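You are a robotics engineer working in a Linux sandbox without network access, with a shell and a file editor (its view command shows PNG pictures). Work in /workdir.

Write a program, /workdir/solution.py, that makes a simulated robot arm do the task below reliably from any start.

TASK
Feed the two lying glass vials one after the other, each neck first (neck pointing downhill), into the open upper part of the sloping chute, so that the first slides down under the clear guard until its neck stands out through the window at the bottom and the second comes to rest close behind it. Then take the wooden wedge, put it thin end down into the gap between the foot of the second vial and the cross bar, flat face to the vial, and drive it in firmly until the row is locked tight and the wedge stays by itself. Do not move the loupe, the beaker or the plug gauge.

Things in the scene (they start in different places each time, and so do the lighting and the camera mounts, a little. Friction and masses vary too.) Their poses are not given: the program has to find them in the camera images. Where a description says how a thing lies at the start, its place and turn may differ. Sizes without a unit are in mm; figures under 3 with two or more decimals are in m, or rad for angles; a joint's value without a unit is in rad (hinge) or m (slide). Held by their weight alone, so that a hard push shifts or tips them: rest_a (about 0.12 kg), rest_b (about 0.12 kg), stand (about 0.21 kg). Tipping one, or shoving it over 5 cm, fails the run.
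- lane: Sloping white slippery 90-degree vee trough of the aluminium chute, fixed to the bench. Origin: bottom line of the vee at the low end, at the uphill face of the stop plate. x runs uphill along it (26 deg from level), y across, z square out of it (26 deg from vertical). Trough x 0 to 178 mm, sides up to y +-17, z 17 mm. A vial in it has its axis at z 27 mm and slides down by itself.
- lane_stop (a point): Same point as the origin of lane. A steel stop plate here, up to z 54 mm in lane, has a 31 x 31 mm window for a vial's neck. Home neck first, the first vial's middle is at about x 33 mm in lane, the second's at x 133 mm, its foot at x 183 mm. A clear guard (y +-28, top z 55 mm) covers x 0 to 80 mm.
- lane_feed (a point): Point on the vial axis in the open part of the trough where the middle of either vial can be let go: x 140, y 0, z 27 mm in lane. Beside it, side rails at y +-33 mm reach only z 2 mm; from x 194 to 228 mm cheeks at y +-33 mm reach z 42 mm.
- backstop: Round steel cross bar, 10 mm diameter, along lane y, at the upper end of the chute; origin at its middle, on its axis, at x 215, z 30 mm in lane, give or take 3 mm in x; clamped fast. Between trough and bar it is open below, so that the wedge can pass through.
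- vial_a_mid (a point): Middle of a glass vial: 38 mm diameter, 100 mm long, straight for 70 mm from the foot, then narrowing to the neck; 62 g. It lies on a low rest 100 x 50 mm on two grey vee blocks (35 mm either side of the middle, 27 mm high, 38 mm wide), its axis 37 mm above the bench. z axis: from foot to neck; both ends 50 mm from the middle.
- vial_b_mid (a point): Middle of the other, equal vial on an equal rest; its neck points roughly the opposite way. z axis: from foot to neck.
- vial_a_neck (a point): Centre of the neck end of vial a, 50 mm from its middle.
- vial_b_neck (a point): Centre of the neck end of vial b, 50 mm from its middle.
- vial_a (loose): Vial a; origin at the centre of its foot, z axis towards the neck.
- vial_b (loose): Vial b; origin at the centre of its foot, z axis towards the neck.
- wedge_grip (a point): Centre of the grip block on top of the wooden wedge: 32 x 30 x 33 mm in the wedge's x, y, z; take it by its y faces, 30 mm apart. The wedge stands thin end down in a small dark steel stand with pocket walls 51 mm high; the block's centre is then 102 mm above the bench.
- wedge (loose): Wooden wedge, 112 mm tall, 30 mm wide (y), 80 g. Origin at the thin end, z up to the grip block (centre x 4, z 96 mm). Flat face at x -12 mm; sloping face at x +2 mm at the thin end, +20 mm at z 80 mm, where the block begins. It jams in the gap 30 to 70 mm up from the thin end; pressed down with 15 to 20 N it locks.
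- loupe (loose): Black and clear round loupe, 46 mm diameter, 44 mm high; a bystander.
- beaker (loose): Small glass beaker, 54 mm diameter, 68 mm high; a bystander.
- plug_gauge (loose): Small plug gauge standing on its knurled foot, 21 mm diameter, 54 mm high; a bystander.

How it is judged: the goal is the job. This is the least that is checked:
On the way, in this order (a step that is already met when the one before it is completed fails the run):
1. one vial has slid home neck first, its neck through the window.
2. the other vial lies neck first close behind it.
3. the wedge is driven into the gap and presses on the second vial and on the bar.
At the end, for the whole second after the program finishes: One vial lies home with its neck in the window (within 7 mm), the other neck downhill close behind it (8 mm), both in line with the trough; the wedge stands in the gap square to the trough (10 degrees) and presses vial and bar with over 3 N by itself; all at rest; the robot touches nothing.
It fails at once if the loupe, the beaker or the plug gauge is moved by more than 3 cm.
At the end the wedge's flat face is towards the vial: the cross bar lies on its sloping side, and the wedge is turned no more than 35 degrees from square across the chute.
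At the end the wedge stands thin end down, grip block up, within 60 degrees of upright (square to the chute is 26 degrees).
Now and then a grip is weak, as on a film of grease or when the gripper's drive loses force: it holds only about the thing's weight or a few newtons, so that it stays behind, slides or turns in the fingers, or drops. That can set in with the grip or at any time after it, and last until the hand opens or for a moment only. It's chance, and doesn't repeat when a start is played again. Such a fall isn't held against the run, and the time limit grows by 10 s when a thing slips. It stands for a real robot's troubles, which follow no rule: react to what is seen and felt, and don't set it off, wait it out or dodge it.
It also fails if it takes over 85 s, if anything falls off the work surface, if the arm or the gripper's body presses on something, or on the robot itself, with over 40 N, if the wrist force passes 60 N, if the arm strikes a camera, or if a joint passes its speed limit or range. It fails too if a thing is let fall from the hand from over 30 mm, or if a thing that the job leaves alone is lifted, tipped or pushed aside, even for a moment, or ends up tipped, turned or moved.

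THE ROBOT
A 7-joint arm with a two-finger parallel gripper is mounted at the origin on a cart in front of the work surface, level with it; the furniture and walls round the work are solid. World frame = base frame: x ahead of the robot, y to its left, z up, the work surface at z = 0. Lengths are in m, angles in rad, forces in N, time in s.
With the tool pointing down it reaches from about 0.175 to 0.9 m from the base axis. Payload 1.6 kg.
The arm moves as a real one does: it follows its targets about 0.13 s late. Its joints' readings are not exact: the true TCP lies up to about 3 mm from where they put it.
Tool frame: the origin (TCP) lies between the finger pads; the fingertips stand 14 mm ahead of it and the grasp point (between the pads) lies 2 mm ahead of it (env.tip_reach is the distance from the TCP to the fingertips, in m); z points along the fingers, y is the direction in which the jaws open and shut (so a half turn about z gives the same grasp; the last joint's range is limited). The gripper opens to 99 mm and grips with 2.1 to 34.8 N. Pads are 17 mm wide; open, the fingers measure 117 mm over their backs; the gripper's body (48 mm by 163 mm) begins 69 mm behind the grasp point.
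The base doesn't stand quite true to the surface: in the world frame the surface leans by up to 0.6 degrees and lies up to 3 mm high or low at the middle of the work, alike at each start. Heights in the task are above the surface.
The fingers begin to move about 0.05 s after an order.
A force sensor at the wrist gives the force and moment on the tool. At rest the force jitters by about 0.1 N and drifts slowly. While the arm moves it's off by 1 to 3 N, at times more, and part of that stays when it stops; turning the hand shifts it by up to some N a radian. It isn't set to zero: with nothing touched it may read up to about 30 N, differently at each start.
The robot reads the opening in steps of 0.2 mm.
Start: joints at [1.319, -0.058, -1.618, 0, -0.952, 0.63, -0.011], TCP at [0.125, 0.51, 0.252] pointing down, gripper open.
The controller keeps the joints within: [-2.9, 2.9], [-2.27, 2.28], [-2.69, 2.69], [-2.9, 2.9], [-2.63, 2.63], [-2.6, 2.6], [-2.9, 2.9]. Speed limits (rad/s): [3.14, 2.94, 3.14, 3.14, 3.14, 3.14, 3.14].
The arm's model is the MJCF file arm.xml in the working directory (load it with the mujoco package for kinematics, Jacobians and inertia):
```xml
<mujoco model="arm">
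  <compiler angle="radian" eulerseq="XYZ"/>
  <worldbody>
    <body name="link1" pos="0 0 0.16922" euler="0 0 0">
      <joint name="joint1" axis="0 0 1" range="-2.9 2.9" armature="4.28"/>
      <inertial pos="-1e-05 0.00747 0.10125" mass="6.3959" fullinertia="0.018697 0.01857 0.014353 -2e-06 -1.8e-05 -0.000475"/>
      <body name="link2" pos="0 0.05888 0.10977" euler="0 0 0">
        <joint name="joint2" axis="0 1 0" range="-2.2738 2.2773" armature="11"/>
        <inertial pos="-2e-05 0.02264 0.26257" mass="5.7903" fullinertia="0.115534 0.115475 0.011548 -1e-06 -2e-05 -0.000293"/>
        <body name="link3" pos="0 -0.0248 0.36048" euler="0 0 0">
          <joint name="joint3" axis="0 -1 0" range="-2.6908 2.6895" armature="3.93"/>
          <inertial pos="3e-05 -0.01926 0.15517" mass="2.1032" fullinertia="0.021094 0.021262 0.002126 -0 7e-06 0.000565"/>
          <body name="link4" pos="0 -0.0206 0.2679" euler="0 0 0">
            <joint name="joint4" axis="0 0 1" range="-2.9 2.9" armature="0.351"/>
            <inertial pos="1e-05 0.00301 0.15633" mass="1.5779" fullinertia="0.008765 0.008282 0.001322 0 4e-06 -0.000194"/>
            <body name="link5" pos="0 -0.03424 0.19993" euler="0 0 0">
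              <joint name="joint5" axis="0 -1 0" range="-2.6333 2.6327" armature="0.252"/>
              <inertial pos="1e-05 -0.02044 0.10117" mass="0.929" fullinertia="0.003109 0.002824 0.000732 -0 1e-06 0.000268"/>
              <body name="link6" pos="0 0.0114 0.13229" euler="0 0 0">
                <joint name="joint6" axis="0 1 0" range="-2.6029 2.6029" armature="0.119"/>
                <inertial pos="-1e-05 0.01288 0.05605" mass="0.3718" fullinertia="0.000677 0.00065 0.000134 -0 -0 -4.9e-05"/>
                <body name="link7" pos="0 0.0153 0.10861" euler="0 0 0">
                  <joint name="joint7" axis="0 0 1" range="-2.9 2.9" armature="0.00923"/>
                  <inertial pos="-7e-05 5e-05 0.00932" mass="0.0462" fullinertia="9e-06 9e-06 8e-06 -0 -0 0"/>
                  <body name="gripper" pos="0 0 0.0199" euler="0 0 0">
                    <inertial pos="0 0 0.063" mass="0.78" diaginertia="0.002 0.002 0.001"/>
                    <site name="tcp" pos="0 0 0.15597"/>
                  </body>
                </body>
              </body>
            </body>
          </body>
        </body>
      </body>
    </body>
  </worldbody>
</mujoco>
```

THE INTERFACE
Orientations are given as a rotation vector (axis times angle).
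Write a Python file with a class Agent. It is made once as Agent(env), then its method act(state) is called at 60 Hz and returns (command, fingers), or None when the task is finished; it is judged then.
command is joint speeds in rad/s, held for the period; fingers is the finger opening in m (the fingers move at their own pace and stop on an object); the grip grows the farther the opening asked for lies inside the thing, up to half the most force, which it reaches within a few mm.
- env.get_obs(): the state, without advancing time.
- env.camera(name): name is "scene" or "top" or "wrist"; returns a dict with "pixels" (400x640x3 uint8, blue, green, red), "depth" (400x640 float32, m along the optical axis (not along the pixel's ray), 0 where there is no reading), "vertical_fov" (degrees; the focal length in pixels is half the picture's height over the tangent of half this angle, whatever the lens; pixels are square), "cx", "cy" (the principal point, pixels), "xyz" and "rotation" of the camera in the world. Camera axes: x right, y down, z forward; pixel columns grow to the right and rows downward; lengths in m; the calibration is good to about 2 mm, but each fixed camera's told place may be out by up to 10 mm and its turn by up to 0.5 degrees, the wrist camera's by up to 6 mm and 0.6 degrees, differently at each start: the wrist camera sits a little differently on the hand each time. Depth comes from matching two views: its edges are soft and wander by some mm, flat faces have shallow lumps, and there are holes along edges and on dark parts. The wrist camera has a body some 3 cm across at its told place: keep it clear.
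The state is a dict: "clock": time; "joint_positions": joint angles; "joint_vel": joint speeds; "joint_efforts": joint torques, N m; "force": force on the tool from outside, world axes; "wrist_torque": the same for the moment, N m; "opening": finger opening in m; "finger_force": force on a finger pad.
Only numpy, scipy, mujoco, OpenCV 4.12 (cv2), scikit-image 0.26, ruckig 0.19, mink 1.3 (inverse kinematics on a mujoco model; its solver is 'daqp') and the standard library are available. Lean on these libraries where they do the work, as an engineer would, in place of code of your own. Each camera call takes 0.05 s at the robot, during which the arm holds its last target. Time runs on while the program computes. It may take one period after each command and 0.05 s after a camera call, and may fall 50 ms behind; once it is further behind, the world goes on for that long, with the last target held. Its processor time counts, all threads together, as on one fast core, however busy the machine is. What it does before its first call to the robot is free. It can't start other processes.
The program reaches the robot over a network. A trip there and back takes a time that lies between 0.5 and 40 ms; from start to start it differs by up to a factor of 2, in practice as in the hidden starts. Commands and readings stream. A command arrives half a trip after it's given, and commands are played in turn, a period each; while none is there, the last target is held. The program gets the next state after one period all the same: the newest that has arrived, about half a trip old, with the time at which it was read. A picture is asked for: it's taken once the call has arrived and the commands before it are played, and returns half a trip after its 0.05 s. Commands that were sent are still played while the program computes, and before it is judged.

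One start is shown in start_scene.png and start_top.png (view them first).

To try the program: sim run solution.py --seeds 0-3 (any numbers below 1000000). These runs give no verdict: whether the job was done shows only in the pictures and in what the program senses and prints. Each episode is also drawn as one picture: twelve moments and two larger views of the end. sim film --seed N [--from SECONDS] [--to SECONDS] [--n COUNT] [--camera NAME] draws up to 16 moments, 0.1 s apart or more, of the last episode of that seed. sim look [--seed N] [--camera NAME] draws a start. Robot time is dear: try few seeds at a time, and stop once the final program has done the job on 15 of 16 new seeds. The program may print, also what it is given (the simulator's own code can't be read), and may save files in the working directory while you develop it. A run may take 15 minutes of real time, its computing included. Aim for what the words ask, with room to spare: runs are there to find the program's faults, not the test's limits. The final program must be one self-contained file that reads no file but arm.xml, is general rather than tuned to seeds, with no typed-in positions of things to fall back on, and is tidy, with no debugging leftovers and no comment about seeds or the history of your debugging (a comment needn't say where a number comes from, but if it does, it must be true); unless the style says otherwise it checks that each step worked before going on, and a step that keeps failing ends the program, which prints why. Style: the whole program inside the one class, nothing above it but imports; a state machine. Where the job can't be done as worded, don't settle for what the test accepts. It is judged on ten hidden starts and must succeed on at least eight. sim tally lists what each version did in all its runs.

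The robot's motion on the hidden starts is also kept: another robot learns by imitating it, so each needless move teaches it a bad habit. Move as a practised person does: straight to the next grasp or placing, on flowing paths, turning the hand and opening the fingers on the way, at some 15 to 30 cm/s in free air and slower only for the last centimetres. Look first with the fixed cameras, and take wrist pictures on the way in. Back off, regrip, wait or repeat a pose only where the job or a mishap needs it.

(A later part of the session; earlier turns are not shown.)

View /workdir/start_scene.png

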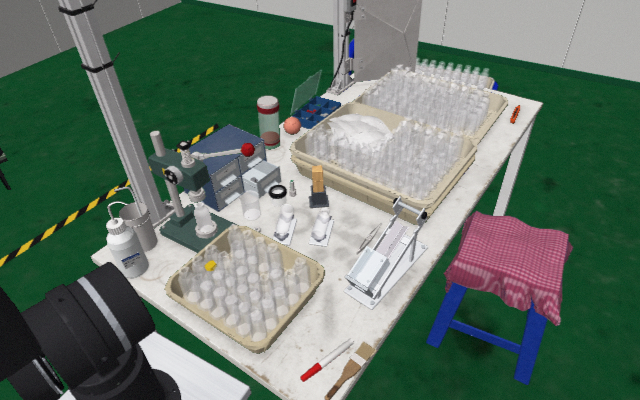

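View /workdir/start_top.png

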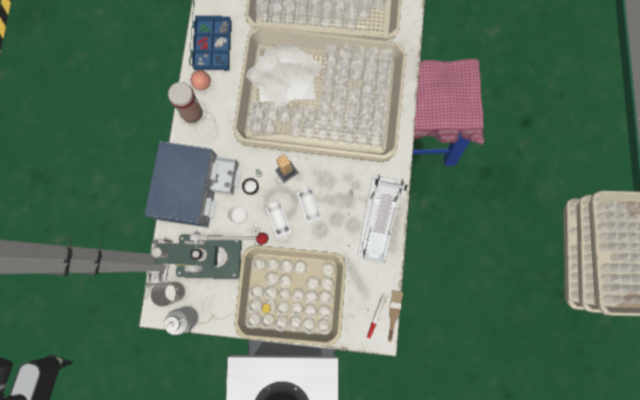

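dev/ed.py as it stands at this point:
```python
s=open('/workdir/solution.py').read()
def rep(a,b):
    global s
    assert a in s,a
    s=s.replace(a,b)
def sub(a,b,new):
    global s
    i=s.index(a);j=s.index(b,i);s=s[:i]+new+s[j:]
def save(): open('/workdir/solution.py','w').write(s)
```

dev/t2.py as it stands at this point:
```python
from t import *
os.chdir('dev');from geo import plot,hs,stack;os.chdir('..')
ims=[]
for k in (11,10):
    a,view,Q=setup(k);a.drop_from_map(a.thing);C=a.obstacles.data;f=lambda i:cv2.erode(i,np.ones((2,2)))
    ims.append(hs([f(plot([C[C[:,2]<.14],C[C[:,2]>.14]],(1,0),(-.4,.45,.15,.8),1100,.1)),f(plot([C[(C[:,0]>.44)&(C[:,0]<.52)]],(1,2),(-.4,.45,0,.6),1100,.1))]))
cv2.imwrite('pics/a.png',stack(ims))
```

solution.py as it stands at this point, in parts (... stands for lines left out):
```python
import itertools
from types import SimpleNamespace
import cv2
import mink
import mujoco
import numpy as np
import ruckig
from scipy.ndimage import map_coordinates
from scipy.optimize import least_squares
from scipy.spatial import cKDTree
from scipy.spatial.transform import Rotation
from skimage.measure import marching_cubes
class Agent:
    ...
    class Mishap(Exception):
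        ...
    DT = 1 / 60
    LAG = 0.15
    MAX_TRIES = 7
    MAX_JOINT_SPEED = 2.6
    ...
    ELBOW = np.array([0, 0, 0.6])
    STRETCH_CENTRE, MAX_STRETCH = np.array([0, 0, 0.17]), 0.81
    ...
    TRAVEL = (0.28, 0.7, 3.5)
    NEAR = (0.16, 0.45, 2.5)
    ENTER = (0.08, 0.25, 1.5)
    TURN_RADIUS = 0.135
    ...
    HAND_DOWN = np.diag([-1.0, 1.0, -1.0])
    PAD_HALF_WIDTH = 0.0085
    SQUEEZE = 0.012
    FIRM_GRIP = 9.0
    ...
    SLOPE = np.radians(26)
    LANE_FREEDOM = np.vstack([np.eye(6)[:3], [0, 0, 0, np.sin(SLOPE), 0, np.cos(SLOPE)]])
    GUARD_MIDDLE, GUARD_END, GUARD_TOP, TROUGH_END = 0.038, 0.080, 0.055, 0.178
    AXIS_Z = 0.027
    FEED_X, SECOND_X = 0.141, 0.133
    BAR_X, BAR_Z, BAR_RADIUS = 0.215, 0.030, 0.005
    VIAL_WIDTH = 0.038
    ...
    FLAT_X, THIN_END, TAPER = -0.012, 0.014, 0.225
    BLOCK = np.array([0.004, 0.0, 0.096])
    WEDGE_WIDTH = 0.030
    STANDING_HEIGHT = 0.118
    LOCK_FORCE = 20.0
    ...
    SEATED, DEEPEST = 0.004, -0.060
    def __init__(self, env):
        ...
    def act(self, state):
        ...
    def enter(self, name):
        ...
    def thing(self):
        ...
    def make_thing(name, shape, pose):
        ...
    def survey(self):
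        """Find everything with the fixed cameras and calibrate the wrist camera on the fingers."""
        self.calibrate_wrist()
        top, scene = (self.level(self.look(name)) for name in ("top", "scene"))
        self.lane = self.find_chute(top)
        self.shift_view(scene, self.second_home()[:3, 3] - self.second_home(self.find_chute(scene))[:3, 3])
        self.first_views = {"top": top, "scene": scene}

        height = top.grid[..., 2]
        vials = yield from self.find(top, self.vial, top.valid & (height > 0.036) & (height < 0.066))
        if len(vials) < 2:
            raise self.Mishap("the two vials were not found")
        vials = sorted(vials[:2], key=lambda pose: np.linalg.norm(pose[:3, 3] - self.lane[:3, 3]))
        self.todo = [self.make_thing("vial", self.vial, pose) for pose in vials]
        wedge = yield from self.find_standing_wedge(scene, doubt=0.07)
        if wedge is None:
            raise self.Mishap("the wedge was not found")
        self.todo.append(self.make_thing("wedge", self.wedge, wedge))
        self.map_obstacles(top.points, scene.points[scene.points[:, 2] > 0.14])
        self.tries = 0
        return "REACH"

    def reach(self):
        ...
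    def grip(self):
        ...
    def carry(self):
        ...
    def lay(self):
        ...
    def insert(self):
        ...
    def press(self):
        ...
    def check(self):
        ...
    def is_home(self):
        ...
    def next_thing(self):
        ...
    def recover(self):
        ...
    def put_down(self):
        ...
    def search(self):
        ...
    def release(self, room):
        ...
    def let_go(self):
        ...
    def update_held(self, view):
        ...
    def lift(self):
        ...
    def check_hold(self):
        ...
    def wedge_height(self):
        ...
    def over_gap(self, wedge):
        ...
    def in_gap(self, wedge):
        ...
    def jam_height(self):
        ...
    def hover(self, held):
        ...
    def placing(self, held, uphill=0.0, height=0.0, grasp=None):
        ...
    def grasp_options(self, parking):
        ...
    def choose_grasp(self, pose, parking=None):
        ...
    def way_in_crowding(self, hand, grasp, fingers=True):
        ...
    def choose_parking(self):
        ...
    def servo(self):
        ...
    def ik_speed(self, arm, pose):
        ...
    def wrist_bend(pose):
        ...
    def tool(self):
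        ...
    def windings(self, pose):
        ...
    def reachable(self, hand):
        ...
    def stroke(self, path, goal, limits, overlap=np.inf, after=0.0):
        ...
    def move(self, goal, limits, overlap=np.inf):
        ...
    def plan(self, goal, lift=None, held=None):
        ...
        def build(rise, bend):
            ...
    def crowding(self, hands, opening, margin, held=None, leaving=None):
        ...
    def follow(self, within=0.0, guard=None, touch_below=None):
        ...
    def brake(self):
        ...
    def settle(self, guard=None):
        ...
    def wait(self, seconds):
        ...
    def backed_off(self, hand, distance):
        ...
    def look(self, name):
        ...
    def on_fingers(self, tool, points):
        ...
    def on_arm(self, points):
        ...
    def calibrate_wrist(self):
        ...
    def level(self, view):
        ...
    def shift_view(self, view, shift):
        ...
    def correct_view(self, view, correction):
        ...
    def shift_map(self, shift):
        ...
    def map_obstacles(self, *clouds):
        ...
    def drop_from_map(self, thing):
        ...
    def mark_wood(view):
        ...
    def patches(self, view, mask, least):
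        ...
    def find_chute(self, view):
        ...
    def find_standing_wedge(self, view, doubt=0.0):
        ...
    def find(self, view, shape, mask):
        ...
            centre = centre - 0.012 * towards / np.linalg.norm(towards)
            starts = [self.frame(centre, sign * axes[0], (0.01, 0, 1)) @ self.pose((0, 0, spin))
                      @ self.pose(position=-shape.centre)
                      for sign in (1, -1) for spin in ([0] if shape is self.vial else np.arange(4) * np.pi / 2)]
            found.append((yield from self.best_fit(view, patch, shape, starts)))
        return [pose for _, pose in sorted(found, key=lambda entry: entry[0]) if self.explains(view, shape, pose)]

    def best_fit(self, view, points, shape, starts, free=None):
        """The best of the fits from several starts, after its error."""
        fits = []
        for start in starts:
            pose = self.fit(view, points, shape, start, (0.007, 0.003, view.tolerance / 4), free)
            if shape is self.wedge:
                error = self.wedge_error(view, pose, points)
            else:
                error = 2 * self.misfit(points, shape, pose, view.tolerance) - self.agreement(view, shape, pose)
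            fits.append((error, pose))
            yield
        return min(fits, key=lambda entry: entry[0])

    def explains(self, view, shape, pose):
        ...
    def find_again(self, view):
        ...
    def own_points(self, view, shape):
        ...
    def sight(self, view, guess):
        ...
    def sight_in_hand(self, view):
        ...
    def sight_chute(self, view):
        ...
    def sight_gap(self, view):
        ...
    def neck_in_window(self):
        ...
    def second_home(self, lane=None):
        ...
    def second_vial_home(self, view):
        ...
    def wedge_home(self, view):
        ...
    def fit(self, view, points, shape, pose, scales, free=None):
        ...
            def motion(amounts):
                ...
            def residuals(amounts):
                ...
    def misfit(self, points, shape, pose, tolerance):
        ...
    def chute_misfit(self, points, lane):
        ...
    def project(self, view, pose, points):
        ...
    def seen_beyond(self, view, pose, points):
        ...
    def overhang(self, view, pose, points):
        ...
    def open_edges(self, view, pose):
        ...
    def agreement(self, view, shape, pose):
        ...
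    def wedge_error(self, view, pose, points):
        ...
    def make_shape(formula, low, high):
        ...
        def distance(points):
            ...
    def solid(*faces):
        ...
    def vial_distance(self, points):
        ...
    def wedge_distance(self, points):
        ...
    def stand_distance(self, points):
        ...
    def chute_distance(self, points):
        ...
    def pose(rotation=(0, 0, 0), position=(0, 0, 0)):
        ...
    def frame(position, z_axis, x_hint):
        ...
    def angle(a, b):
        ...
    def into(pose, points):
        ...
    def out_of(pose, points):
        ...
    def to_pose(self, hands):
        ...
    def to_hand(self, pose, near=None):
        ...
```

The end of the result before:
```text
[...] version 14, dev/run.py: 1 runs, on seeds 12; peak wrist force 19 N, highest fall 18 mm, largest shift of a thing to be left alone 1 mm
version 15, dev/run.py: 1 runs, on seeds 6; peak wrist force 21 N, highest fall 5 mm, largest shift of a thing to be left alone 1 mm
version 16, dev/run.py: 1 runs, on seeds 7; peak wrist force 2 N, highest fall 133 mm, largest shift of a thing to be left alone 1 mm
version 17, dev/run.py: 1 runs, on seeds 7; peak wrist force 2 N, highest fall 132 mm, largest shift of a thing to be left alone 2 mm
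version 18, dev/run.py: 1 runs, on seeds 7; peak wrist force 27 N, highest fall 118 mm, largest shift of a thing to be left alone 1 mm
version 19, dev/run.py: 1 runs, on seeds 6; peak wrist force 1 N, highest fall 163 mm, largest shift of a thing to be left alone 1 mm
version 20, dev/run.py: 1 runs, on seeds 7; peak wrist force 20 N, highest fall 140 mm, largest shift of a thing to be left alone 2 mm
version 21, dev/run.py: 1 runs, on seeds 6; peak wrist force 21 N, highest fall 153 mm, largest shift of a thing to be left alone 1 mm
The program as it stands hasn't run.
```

```bash
cd /workdir && sim run solution.py --seeds 100-103 2>&1 | tail -40
```

```text
seed 100: ran (24.89 s, 0.09 s of it while the program computed)
  peaks (forces smoothed over 0.04 s; joint_speed as a share of its limit): {'wrist_N': 21.27, 'joint_speed': 0.73}
seed 101: ran (28.36 s, 0.11 s of it while the program computed)
  peaks (forces smoothed over 0.04 s; joint_speed as a share of its limit): {'wrist_N': 19.95, 'joint_speed': 0.57}
  printed:
    10.8 s, REACH: the vial lies the other way round
seed 102: ran (25.18 s, 0.11 s of it while the program computed)
  peaks (forces smoothed over 0.04 s; joint_speed as a share of its limit): {'wrist_N': 20.3, 'joint_speed': 0.74}
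seed 103: ran (26.7 s, 0.12 s of it while the program computed)
  peaks (forces smoothed over 0.04 s; joint_speed as a share of its limit): {'wrist_N': 19.87, 'joint_speed': 0.58}
seed 100 drawn, picture: /workdir/pics/film_42_100.png
seed 101 drawn, picture: /workdir/pics/film_42_101.png
seed 102 drawn, picture: /workdir/pics/film_42_102.png
seed 103 drawn, picture: /workdir/pics/film_42_103.png
4 run
```

View /workdir/pics/film_42_101.png

View /workdir/pics/film_42_100.png

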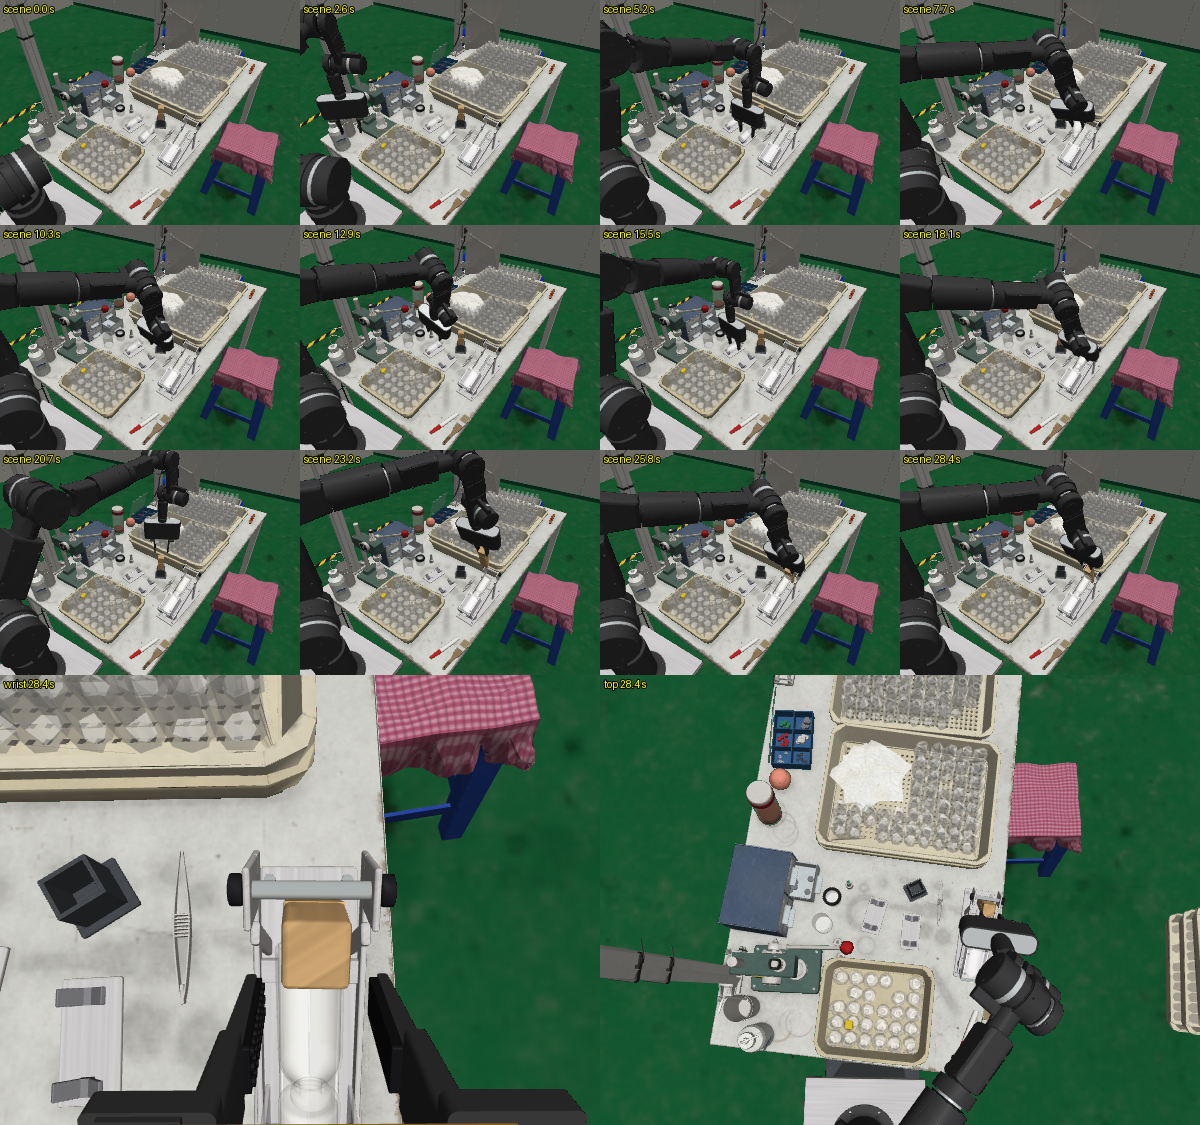

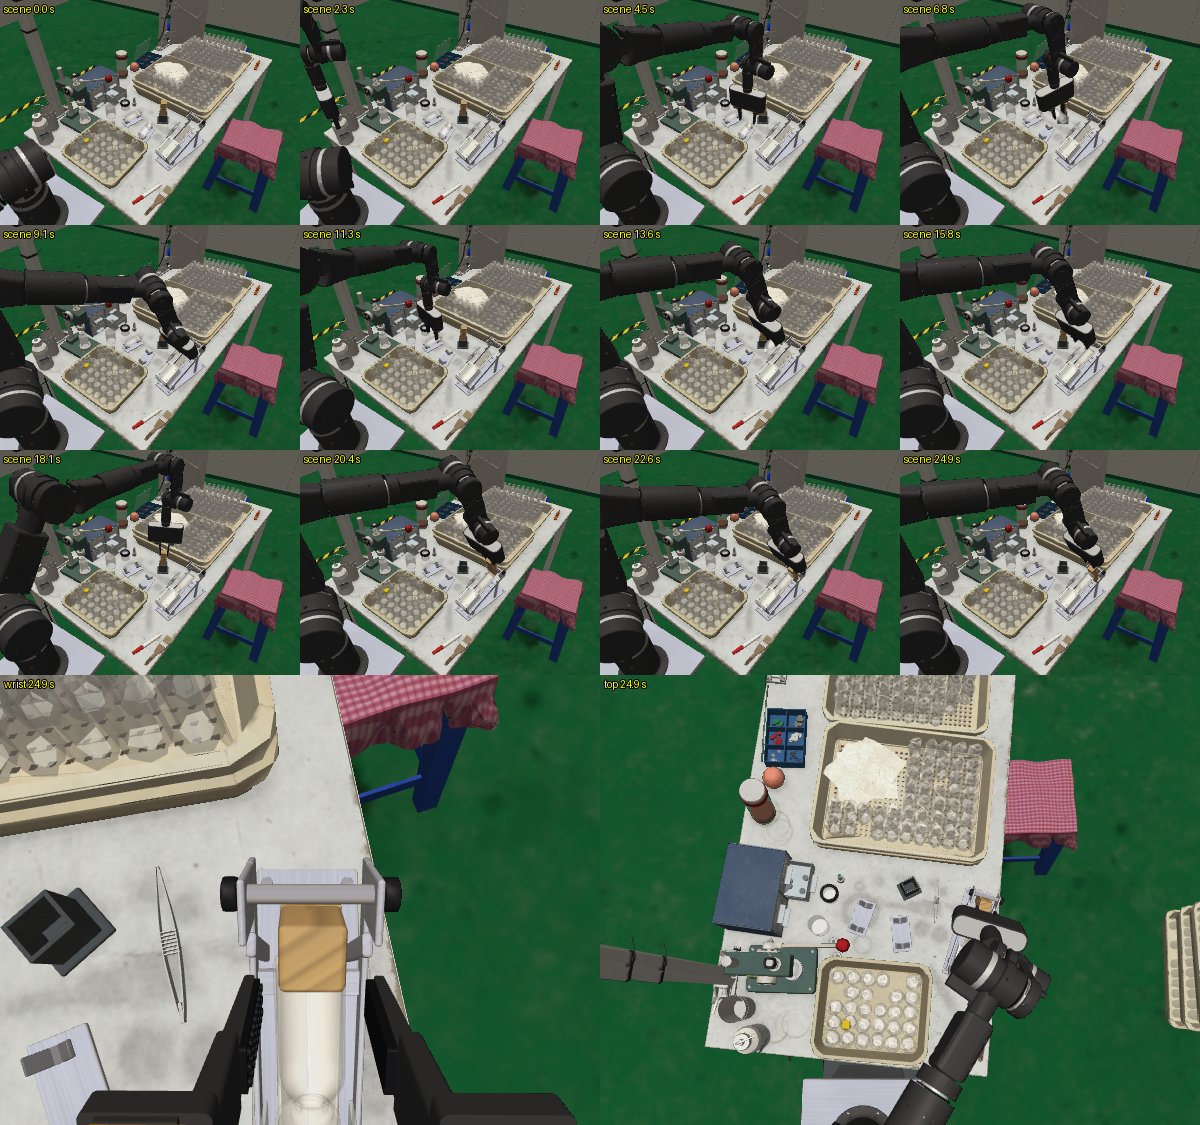

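```bash
cd /workdir && cat dev/off.py; ls dev; ls data 2>/dev/null | head; cat dev/dump.py 2>/dev/null
```

```text
import sys,time,os;os.chdir('/workdir');sys.path[:0]=['/workdir','/workdir/dev']
os.environ['OMP_NUM_THREADS']=os.environ['OPENBLAS_NUM_THREADS']='1'
from v import *
from solution import Agent
np.set_printoptions(precision=4,suppress=True,linewidth=200)
cv2.setNumThreads(1)
class Env:
    tip_reach=.014
    def __init__(s,d): s.d=d
    def camera(s,n): return s.d[n]
def az(v): return round(np.degrees(np.arctan2(v[1],v[0])),1),round(np.degrees(np.arcsin(v[2])),1)
def run(g):
    n=0
    try:
        while 1: next(g);n+=1
    except StopIteration as e: return e.value,n
if __name__=='__main__':
  for k in range(8):
    d=load(k);a=Agent(Env(d))
    t=time.process_time();a.act(d['st']);run(a.routine);print(k,'t',round(time.process_time()-t,2),a.state,a.mounts['wrist'][:3,3],'lane',a.lane[:3,3],az(a.lane[:3,0]),round(a.agreement(a.first_views['top'],a.chute,a.lane),2),round(a.agreement(a.first_views['scene'],a.chute,a.lane),2),len(a.clutter))
    for th in a.todo: print('   ',th.name,th.pose[:3,3],az(th.pose[:3,2]),az(th.pose[:3,0]),[round(a.agreement(v,th.shape,th.pose),2) for v in a.first_views.values()])
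    while a.todo:
        th=a.thing;a.drop_from_map(th);t=time.process_time();a.grasp,n=run(a.choose_grasp(th.pose));g=a.grasp;t1=time.process_time()
        h=a.to_hand(th.pose@g.tool,g.turn);p,n2=run(a.plan(a.backed_off(h,g.standoff)));t2=time.process_time();a.fingers=g.width
        c1=a.crowding(p[::4],.06,.03,leaving=0)
        a.path=h[None];held=np.linalg.inv(g.tool);p2,n3=run(a.plan(a.hover(held),a.lift(),held));t3=time.process_time()
        print('      ',h,round(g.place_turn,2),round(g.place_roll,2),'T',round(t1-t,2),n,round(t2-t1,2),n2,round(t3-t2,2),n3,'dur',len(p),len(p2),'crowd',round(c1,4),round(a.crowding(p2[::4],.03,.03,held,.05),4),g.number)
        a.path=a.backed_off(a.placing(held),.055)[None];a.todo.pop(0);a.fed+=1
e1.py
e10.py
e11.py
e12.py
e13.py
e14.py
e15.py
e16.py
e17.py
e18.py
e2.py
e3.py
e4.py
e5.py
e6.py
e7.py
e8.py
e9.py
ed.py
fake.py
geo.py
geo2.py
go.sh
grab.py
inj.py
inj.sh
inj_t.py
lg.py
m.py
off.py
pre_tidy.py
run.py
sp.py
survey.py
t.py
t2.py
t3.py
t4.py
t5.py
tail.py
v.py
g0.pkl
g1.pkl
g2.pkl
g3.pkl
g4.pkl
g5.pkl
g6.pkl
g7.pkl
survey.pkl
```

```bash
cd /workdir && cat dev/grab.py; grep -n "def load" -A4 dev/v.py; cat dev/tail.py | head -60; ls logs | tail -30; ls logs/020 | head
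```

```text
import numpy as np, pickle, time, os
class Agent:
    def __init__(s, env):
        s.env=env; s.n=0
    def act(s, st):
        d={c:s.env.camera(c) for c in ("scene","top","wrist")}
        d['st']=st
        k=len(os.listdir('/workdir/data'))
        pickle.dump(d,open(f'/workdir/data/g{k}.pkl','wb'))
        print(k,st,[ (c,{a:b for a,b in d[c].items() if a not in('pixels','depth')}) for c in ("scene","top","wrist")], dir(s.env))
        return None
3:def load(k): return pickle.load(open(f'/workdir/data/g{k}.pkl','rb'))
4-def cloud(c):
5-    f=200/np.tan(np.radians(c['vertical_fov'])/2)
6-    v,u=np.mgrid[:400,:640]
7-    d=c['depth']

import os, pickle, time
np.set_printoptions(precision=4, suppress=True, linewidth=200)
_Base = Agent
class _Env:
    def __init__(s, env, a): s.e=env; s.a=a; s.tip_reach=env.tip_reach; s.n=0
    def camera(s, n):
        c=s.e.camera(n); pickle.dump((n,c,s.a.obs,s.a.state,s.a.fed),open(f'{s.a.dir}/p{s.n:02d}.pkl','wb')); s.n+=1; return c
class Agent(_Base):
    def __init__(s, env):
        os.makedirs('logs',exist_ok=True); k=len(os.listdir('logs'))
        while 1:
            try: s.dir=f'logs/{k:03d}'; os.mkdir(s.dir); break
            except FileExistsError: k+=1
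        print(s.dir); s.f=open(s.dir+'/log.pkl','wb',buffering=0); s.msg=[]
        super().__init__(_Env(env,s))
    def say(s,*a): print(f"{s.obs['clock']:.2f}" if s.obs else '',*a)
    def enter(s,n):
        if s.obs and n in('DONE','FAILED','SEARCH','PUT_DOWN'): s.say(n)
        super().enter(n)
    def act(s,st):
        t=time.process_time(); r=super().act(st)
        pickle.dump((st,s.state,s.fed,s.path[0].copy(),s.fingers,time.process_time()-t,s.lane,s.held),s.f); return r
    def sight(s,v,g):
        p=yield from super().sight(v,g)
        if p is None: s.say('sight none')
        else: s.say('sight d',((p[:3,3]-g[:3,3])*1e3).round(1),'ag %.2f'%s.agreement(v,s.thing.shape,p),'turn %.2f %.2f'%(s.grasp.turn,s.grasp.place_turn),s.grasp.number)
        return p
    def sight_in_hand(s,v):
        p=yield from super().sight_in_hand(v)
        if p is None: s.say('inhand none'); return p
        d=p@np.linalg.inv(s.held); s.say('inhand',(d[:3,3]*1e3).round(1),np.degrees(Rotation.from_matrix(d[:3,:3]).as_rotvec()).round(1),'ag %.2f'%s.agreement(v,s.thing.shape,v.tool@p),'ff %.1f'%s.obs['finger_force']); return p
    def sight_chute(s,v):
        o=s.lane.copy(); super().sight_chute(v); d=np.linalg.inv(o)@s.lane; s.say('chute d',((s.out_of(d,np.array([.14,0,.027]))-[.14,0,.027])*1e3).round(1),np.degrees(Rotation.from_matrix(d[:3,:3]).as_rotvec()).round(1))
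    def sight_gap(s,v):
        o=s.foot_x; super().sight_gap(v); s.say('gap %.1f->%.1f %.1f jam %.1f'%(o*1e3,s.foot_x*1e3,s.bar_x*1e3,s.jam_height()*1e3))
    def release(s,room):
        if s.fed==2: s.say('pressed h %.1f'%(s.wedge_height()*1e3),((s.obs['force']-s.free_force)@s.lane[:3,:3]).round(1))
        yield from super().release(room)
    def find_again(s,v):
        p=yield from super().find_again(v); s.say('find',v.name,None if p is None else (p[:3,3],p[:3,2],p[:3,0])); return p
    def wedge_home(s,v):
        r=super().wedge_home(v);p=s.fit(v,s.own_points(v,s.wedge),s.wedge,s.thing.pose,(.004,.002,.001));d=np.linalg.inv(s.lane)@p
        s.say('wedge',r,(d[:3,3]*1e3).round(1),np.degrees(Rotation.from_matrix(d[:3,:3]).as_rotvec()).round(1),'ag %.2f'%s.agreement(v,s.wedge,p)); return r
000
001
002
003
004
005
006
007
008
009
010
011
012
013
014
015
016
017
018
019
020
021
022
023
024
025
026
027
028
log.pkl
p00.pkl
p01.pkl
p02.pkl
p03.pkl
p04.pkl
p05.pkl
p06.pkl
p07.pkl
p08.pkl
```

```bash
cd /workdir && sim run dev/grab.py --seeds 101 >/dev/null 2>&1; ls data; cd dev && cat > e19.py <<'E'
from ed import *
rep('''        vials = sorted(vials[:2], key=lambda pose: np.linalg.norm(pose[:3, 3] - self.lane[:3, 3]))
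''','''        vials = yield from self.oppose_necks(vials[:2], top, scene)
        vials.sort(key=lambda pose: np.linalg.norm(pose[:3, 3] - self.lane[:3, 3]))
''')
rep('''    def best_fit(self, view, points''','''    def oppose_necks(self, vials, *views):
        """The necks point opposite ways: if they were seen alike, turn the more doubtful vial round."""
        if vials[0][:3, 2] @ vials[1][:3, 2] < 0:
            return vials
        turned, doubts = [], np.zeros(2)
        for number, pose in enumerate(vials):
            flipped = self.frame(pose[:3, 3], -pose[:3, 2], pose[:3, 0])
            for view in views:
                near = self.vial.distance(self.into(pose, view.points)) < 0.012
                points = view.points[near & (view.points[:, 2] > pose[2, 3])]
                kept, _ = yield from self.best_fit(view, points, self.vial, [pose])
                error, fitted = yield from self.best_fit(view, points, self.vial, [flipped])
                doubts[number] += kept - error
                if view is views[0]:
                    turned.append(fitted)
        vials[doubts.argmax()] = turned[doubts.argmax()]
        return vials

    def best_fit(self, view, points''')
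save()
E
python e19.py; cat > t6.py <<'E'
from off import *
import glob,pickle
ds=[pickle.load(open(f,'rb')) for f in sorted(glob.glob('data/g*.pkl'))]
for L in sorted(glob.glob('logs/*')):
    try:
        ps=[pickle.load(open(f'{L}/p{i:02d}.pkl','rb')) for i in range(3)]
        d={p[0]:p[1] for p in ps}; d['st']=ps[0][2]; assert len(d)==4; ds.append(d)
    except Exception as e: pass
seen=set()
for k,d in enumerate(ds):
    key=tuple(np.round(d['top']['xyz'],5))
    if key in seen: continue
    seen.add(key)
    a=Agent(Env(d)); o=a.oppose_necks
    def spy(v,*w):
        print(k,'same' if v[0][:3,2]@v[1][:3,2]>0 else 'opp ',round(v[0][:3,2]@v[1][:3,2],2),end=' ')
        for pose in v:
            fl=a.frame(pose[:3,3],-pose[:3,2],pose[:3,0]); r=[]
            for view in w:
                pts=view.points[(a.vial.distance(a.into(pose,view.points))<.012)&(view.points[:,2]>pose[2,3])]
                r.append(round(run(a.best_fit(view,pts,a.vial,[fl]))[0][0]-run(a.best_fit(view,pts,a.vial,[pose]))[0][0],2))
            print(pose[:2,3].round(2),np.array(r),end=' ')
        print()
        return (yield from o(v,*w))
    a.oppose_necks=spy
    a.act(d['st']);run(a.routine)
    if k==8: print([ (t.pose[:3,3],az(t.pose[:3,2])) for t in a.todo])
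E
python t6.py
```

```text
g0.pkl
g1.pkl
g2.pkl
g3.pkl
g4.pkl
g5.pkl
g6.pkl
g7.pkl
g9.pkl
survey.pkl
0 opp  -0.9 [ 0.56 -0.01] [0.24 0.47] [ 0.57 -0.11] [0.24 0.81] 
1 opp  -0.99 [ 0.56 -0.08] [0.29 0.44] [0.54 0.02] [0.27 0.71] 
2 opp  -0.97 [ 0.53 -0.14] [0.44 0.65] [ 0.54 -0.03] [0.26 0.46] 
3 opp  -0.94 [ 0.56 -0.12] [0.21 0.31] [0.57 0.01] [0.48 0.38] 
4 opp  -0.98 [ 0.54 -0.08] [0.45 0.24] [0.54 0.01] [0.38 0.27] 
5 opp  -0.98 [ 0.54 -0.02] [0.43 0.29] [ 0.55 -0.11] [0.43 0.23] 
6 opp  -0.64 [ 0.53 -0.01] [0.27 0.26] [ 0.56 -0.14] [0.28 0.29] 
7 opp  -0.99 [ 0.56 -0.13] [0.26 0.27] [ 0.57 -0.01] [0.27 0.03] 
8 same 0.91 [ 0.55 -0.12] [0.4  0.45] [ 0.6  -0.02] [-0.  -0.2] 
[(array([ 0.5532, -0.1173,  0.0324]), (np.float64(0.5), np.float64(-5.1))), (array([ 0.593 , -0.0151,  0.034 ]), (np.float64(167.5), np.float64(-5.5))), (array([ 0.6654, -0.129 ,  0.0066]), (np.float64(29.6), np.float64(87.0)))]
18 opp  -0.97 [ 0.54 -0.04] [0.29 0.43] [ 0.56 -0.13] [0.26 0.33] 
22 opp  -0.99 [ 0.55 -0.12] [0.26 0.33] [0.54 0.02] [0.36 0.43] 
23 opp  -1.0 [ 0.57 -0.02] [0.31 0.42] [ 0.58 -0.12] [0.29 0.37] 
24 opp  -0.92 [ 0.57 -0.1 ] [0.41 0.13] [0.53 0.02] [0.43 0.3 ] 
25 opp  -0.98 [ 0.57 -0.1 ] [0.39 0.27] [0.54 0.04] [0.24 0.28] 
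26 opp  -0.97 [0.54 0.03] [0.32 0.4 ] [ 0.54 -0.06] [0.31 0.4 ] 
27 opp  -0.96 [0.55 0.03] [0.33 0.35] [ 0.58 -0.07] [0.18 0.25] 
28 opp  -0.99 [ 0.55 -0.07] [0.47 0.4 ] [0.51 0.02] [0.29 0.19] 
29 opp  -0.78 [0.57 0.02] [0.41 0.32] [ 0.53 -0.07] [0.18 0.39]
```

```bash
cd /workdir && sed -i 's/if vials\[0\]\[:3, 2\] @ vials\[1\]\[:3, 2\] < 0:/if vials[0][:3, 2] @ vials[1][:3, 2] < 0.3:/' solution.py && grep -n "< 0.3:" solution.py && sim run solution.py --seeds 104-111 2>&1 | tail -50
```

```text
187:        if np.linalg.norm(seen[:3, 3] - thing.origin[:3, 3]) < 0.025 and self.angle(seen, thing.origin) < 0.3:
696:            if np.linalg.norm(rest[:3]) < within and np.linalg.norm(rest[3:]) < 0.3:
937:        if vials[0][:3, 2] @ vials[1][:3, 2] < 0.3:
seed 104: ran (24.82 s, 0.11 s of it while the program computed)
  peaks (forces smoothed over 0.04 s; joint_speed as a share of its limit): {'wrist_N': 20.08, 'joint_speed': 0.6}
seed 105: ran (24.74 s, 0.16 s of it while the program computed)
  peaks (forces smoothed over 0.04 s; joint_speed as a share of its limit): {'wrist_N': 20.13, 'joint_speed': 0.58}
seed 106: ran (25.38 s, 0.09 s of it while the program computed)
  peaks (forces smoothed over 0.04 s; joint_speed as a share of its limit): {'wrist_N': 19.3, 'joint_speed': 0.76}
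seed 107: ran (24.83 s, 0.1 s of it while the program computed)
  peaks (forces smoothed over 0.04 s; joint_speed as a share of its limit): {'wrist_N': 19.56, 'joint_speed': 0.53}
seed 108: ran (25.42 s, 0.12 s of it while the program computed)
  peaks (forces smoothed over 0.04 s; joint_speed as a share of its limit): {'wrist_N': 20.06, 'joint_speed': 0.59}
seed 109: ran (24.92 s, 0.12 s of it while the program computed)
  peaks (forces smoothed over 0.04 s; joint_speed as a share of its limit): {'wrist_N': 20.7, 'joint_speed': 0.75}
seed 110: ran (24.84 s, 0.07 s of it while the program computed)
  peaks (forces smoothed over 0.04 s; joint_speed as a share of its limit): {'wrist_N': 19.89, 'joint_speed': 0.58}
seed 111: ran (26.95 s, 0.11 s of it while the program computed)
  peaks (forces smoothed over 0.04 s; joint_speed as a share of its limit): {'wrist_N': 20.42, 'joint_speed': 0.77}
seed 104 drawn, picture: /workdir/pics/film_51_104.png
seed 105 drawn, picture: /workdir/pics/film_51_105.png
seed 106 drawn, picture: /workdir/pics/film_51_106.png
seed 107 drawn, picture: /workdir/pics/film_51_107.png
seed 108 drawn, picture: /workdir/pics/film_51_108.png
seed 109 drawn, picture: /workdir/pics/film_51_109.png
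seed 110 drawn, picture: /workdir/pics/film_51_110.png
seed 111 drawn, picture: /workdir/pics/film_51_111.png
8 run
```

```bash
cd /workdir && cat > dev/ends.py <<'E'
import cv2,sys,glob,numpy as np
t=[]
for s in sys.argv[1:]:
    im=cv2.imread(sorted(glob.glob(f'pics/film_*_{s}.png'))[-1])
    w=im[800:1125,170:450]; sc=cv2.resize(im[550:640,1030:1130],(361,325),interpolation=cv2.INTER_CUBIC)
    x=np.hstack([w,sc]).copy(); cv2.putText(x,s,(5,20),0,.7,(0,255,255),2); t.append(x)
cv2.imwrite('pics/a.png',np.vstack([np.hstack(t[i:i+2]) for i in range(0,len(t),2)]))
E
python dev/ends.py 104 105 106 107 108 109 110 111; sim tally | tail -3
```

View /workdir/pics/a.png

```text
version 21, dev/run.py: 1 runs, on seeds 6; peak wrist force 21 N, highest fall 153 mm, largest shift of a thing to be left alone 1 mm
version 22, solution.py: 4 runs, on seeds 100-103; peak wrist force 21 N, highest fall 6 mm, largest shift of a thing to be left alone 1 mm
version 23, solution.py as it stands: 8 runs, on seeds 104-111; peak wrist force 21 N, highest fall 6 mm, largest shift of a thing to be left alone 2 mm
```

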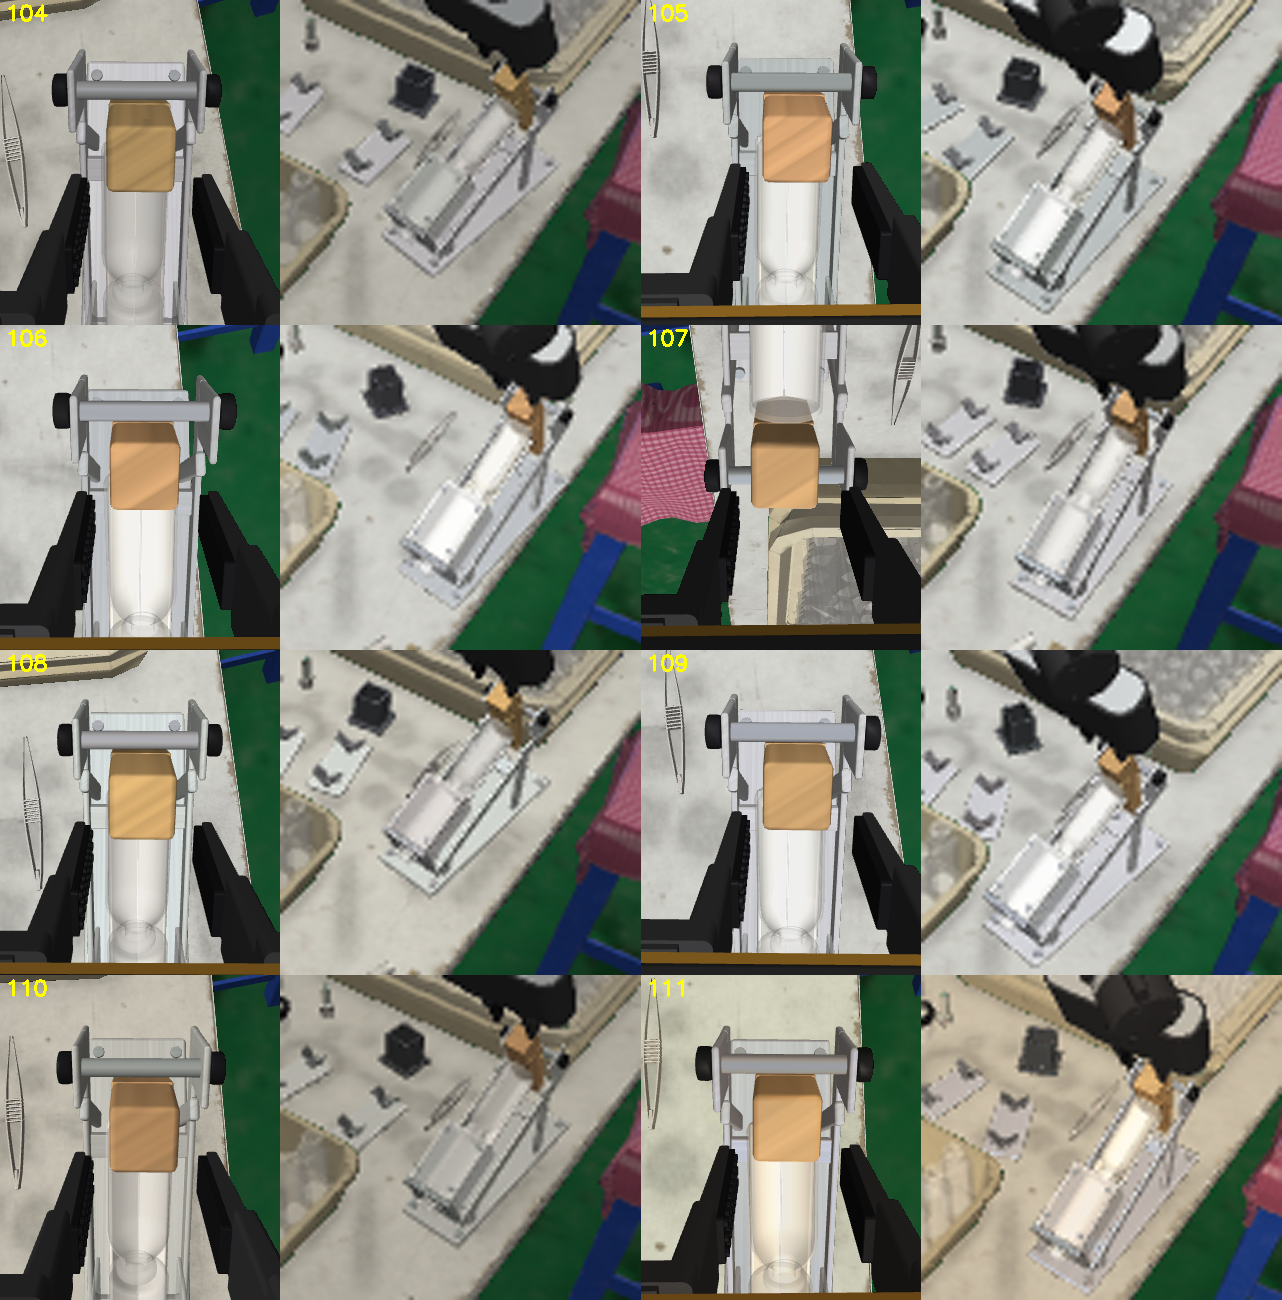

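```bash
cd /workdir && sim film --seed 107 --from 17 --to 24.8 --n 12 --camera wrist | tail -2; sim run solution.py --seeds 112-119 2>&1 | grep -v drawn | tail -50
```

```text
picture: /workdir/pics/part_2_107.png
seed 112: ran (24.62 s, 0.13 s of it while the program computed)
  peaks (forces smoothed over 0.04 s; joint_speed as a share of its limit): {'wrist_N': 19.26, 'joint_speed': 0.58}
seed 113: ran (25.96 s, 0.11 s of it while the program computed)
  peaks (forces smoothed over 0.04 s; joint_speed as a share of its limit): {'wrist_N': 19.69, 'joint_speed': 0.56}
seed 114: ran (26.29 s, 0.13 s of it while the program computed)
  peaks (forces smoothed over 0.04 s; joint_speed as a share of its limit): {'wrist_N': 20.61, 'joint_speed': 0.6}
seed 115: ran (24.91 s, 0.14 s of it while the program computed)
  peaks (forces smoothed over 0.04 s; joint_speed as a share of its limit): {'wrist_N': 20.54, 'joint_speed': 0.53}
seed 116: ran (25.12 s, 0.09 s of it while the program computed)
  peaks (forces smoothed over 0.04 s; joint_speed as a share of its limit): {'wrist_N': 20.01, 'joint_speed': 0.54}
seed 117: ran (24.97 s, 0.09 s of it while the program computed)
  peaks (forces smoothed over 0.04 s; joint_speed as a share of its limit): {'wrist_N': 20.02, 'joint_speed': 0.75}
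seed 118: ran (24.77 s, 0.1 s of it while the program computed)
  peaks (forces smoothed over 0.04 s; joint_speed as a share of its limit): {'wrist_N': 19.33, 'joint_speed': 0.57}
seed 119: ran (25.67 s, 0.1 s of it while the program computed)
  peaks (forces smoothed over 0.04 s; joint_speed as a share of its limit): {'wrist_N': 19.8, 'joint_speed': 0.61}
8 run
```

```bash
cd /workdir && python dev/ends.py 112 113 114 115 116 117 118 119; sim tally; grep -c "" solution.py; sed -n 1,16p solution.py
```

View /workdir/pics/a.png

View /workdir/pics/part_2_107.png

```text
versions 1-11: 22 runs
version 12, dev/run.py: 1 runs, on seeds 8; peak wrist force 20 N, highest fall 5 mm, largest shift of a thing to be left alone 1 mm
version 13, dev/run.py: 8 runs, on seeds 10-17; peak wrist force 21 N, highest fall 6 mm, largest shift of a thing to be left alone 2 mm
version 14, dev/run.py: 1 runs, on seeds 12; peak wrist force 19 N, highest fall 18 mm, largest shift of a thing to be left alone 1 mm
version 15, dev/run.py: 1 runs, on seeds 6; peak wrist force 21 N, highest fall 5 mm, largest shift of a thing to be left alone 1 mm
version 16, dev/run.py: 1 runs, on seeds 7; peak wrist force 2 N, highest fall 133 mm, largest shift of a thing to be left alone 1 mm
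version 17, dev/run.py: 1 runs, on seeds 7; peak wrist force 2 N, highest fall 132 mm, largest shift of a thing to be left alone 2 mm
version 18, dev/run.py: 1 runs, on seeds 7; peak wrist force 27 N, highest fall 118 mm, largest shift of a thing to be left alone 1 mm
version 19, dev/run.py: 1 runs, on seeds 6; peak wrist force 1 N, highest fall 163 mm, largest shift of a thing to be left alone 1 mm
version 20, dev/run.py: 1 runs, on seeds 7; peak wrist force 20 N, highest fall 140 mm, largest shift of a thing to be left alone 2 mm
version 21, dev/run.py: 1 runs, on seeds 6; peak wrist force 21 N, highest fall 153 mm, largest shift of a thing to be left alone 1 mm
version 22, solution.py: 4 runs, on seeds 100-103; peak wrist force 21 N, highest fall 6 mm, largest shift of a thing to be left alone 1 mm
version 23, solution.py as it stands: 16 runs, on seeds 104-119; peak wrist force 21 N, highest fall 6 mm, largest shift of a thing to be left alone 3 mm
1299
import itertools
from types import SimpleNamespace

import cv2
import mink
import mujoco
import numpy as np
import ruckig
from scipy.ndimage import map_coordinates
from scipy.optimize import least_squares
from scipy.spatial import cKDTree
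from scipy.spatial.transform import Rotation
from skimage.measure import marching_cubes


class Agent:
```

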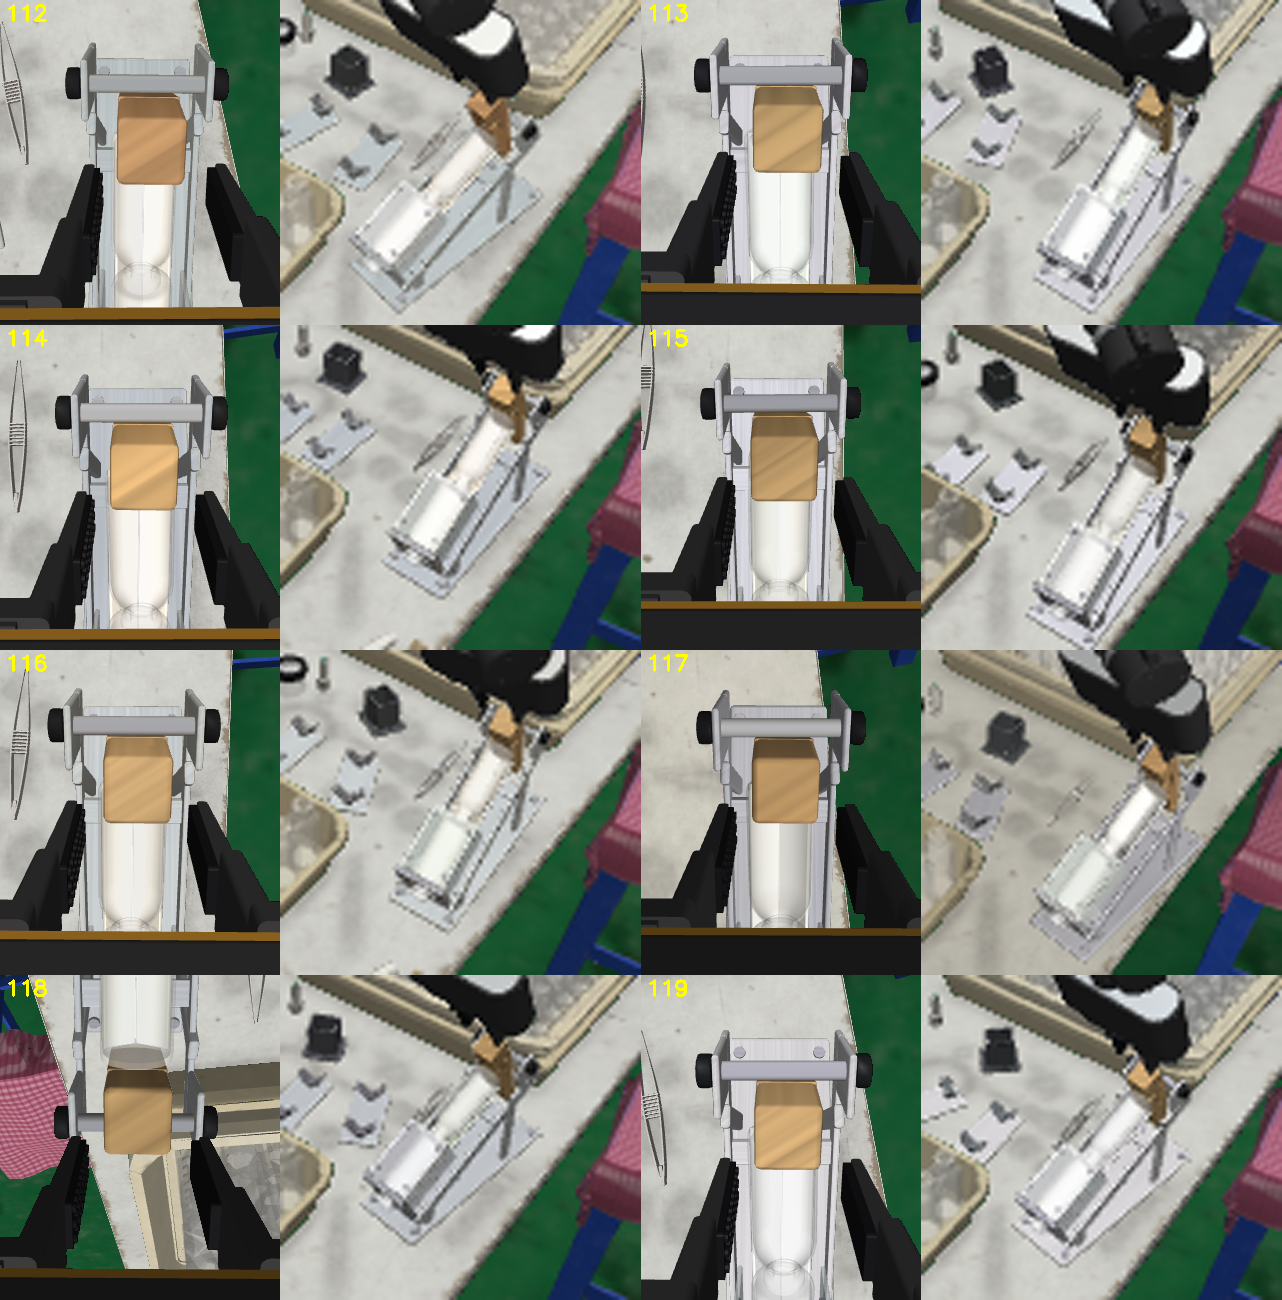

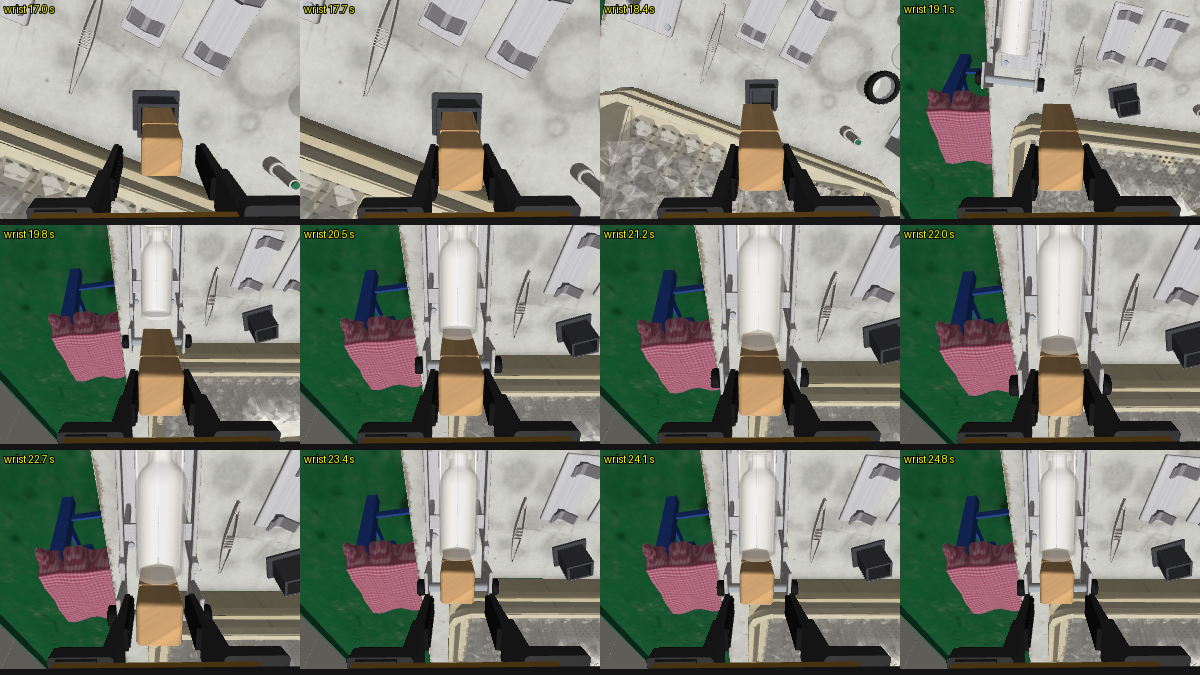

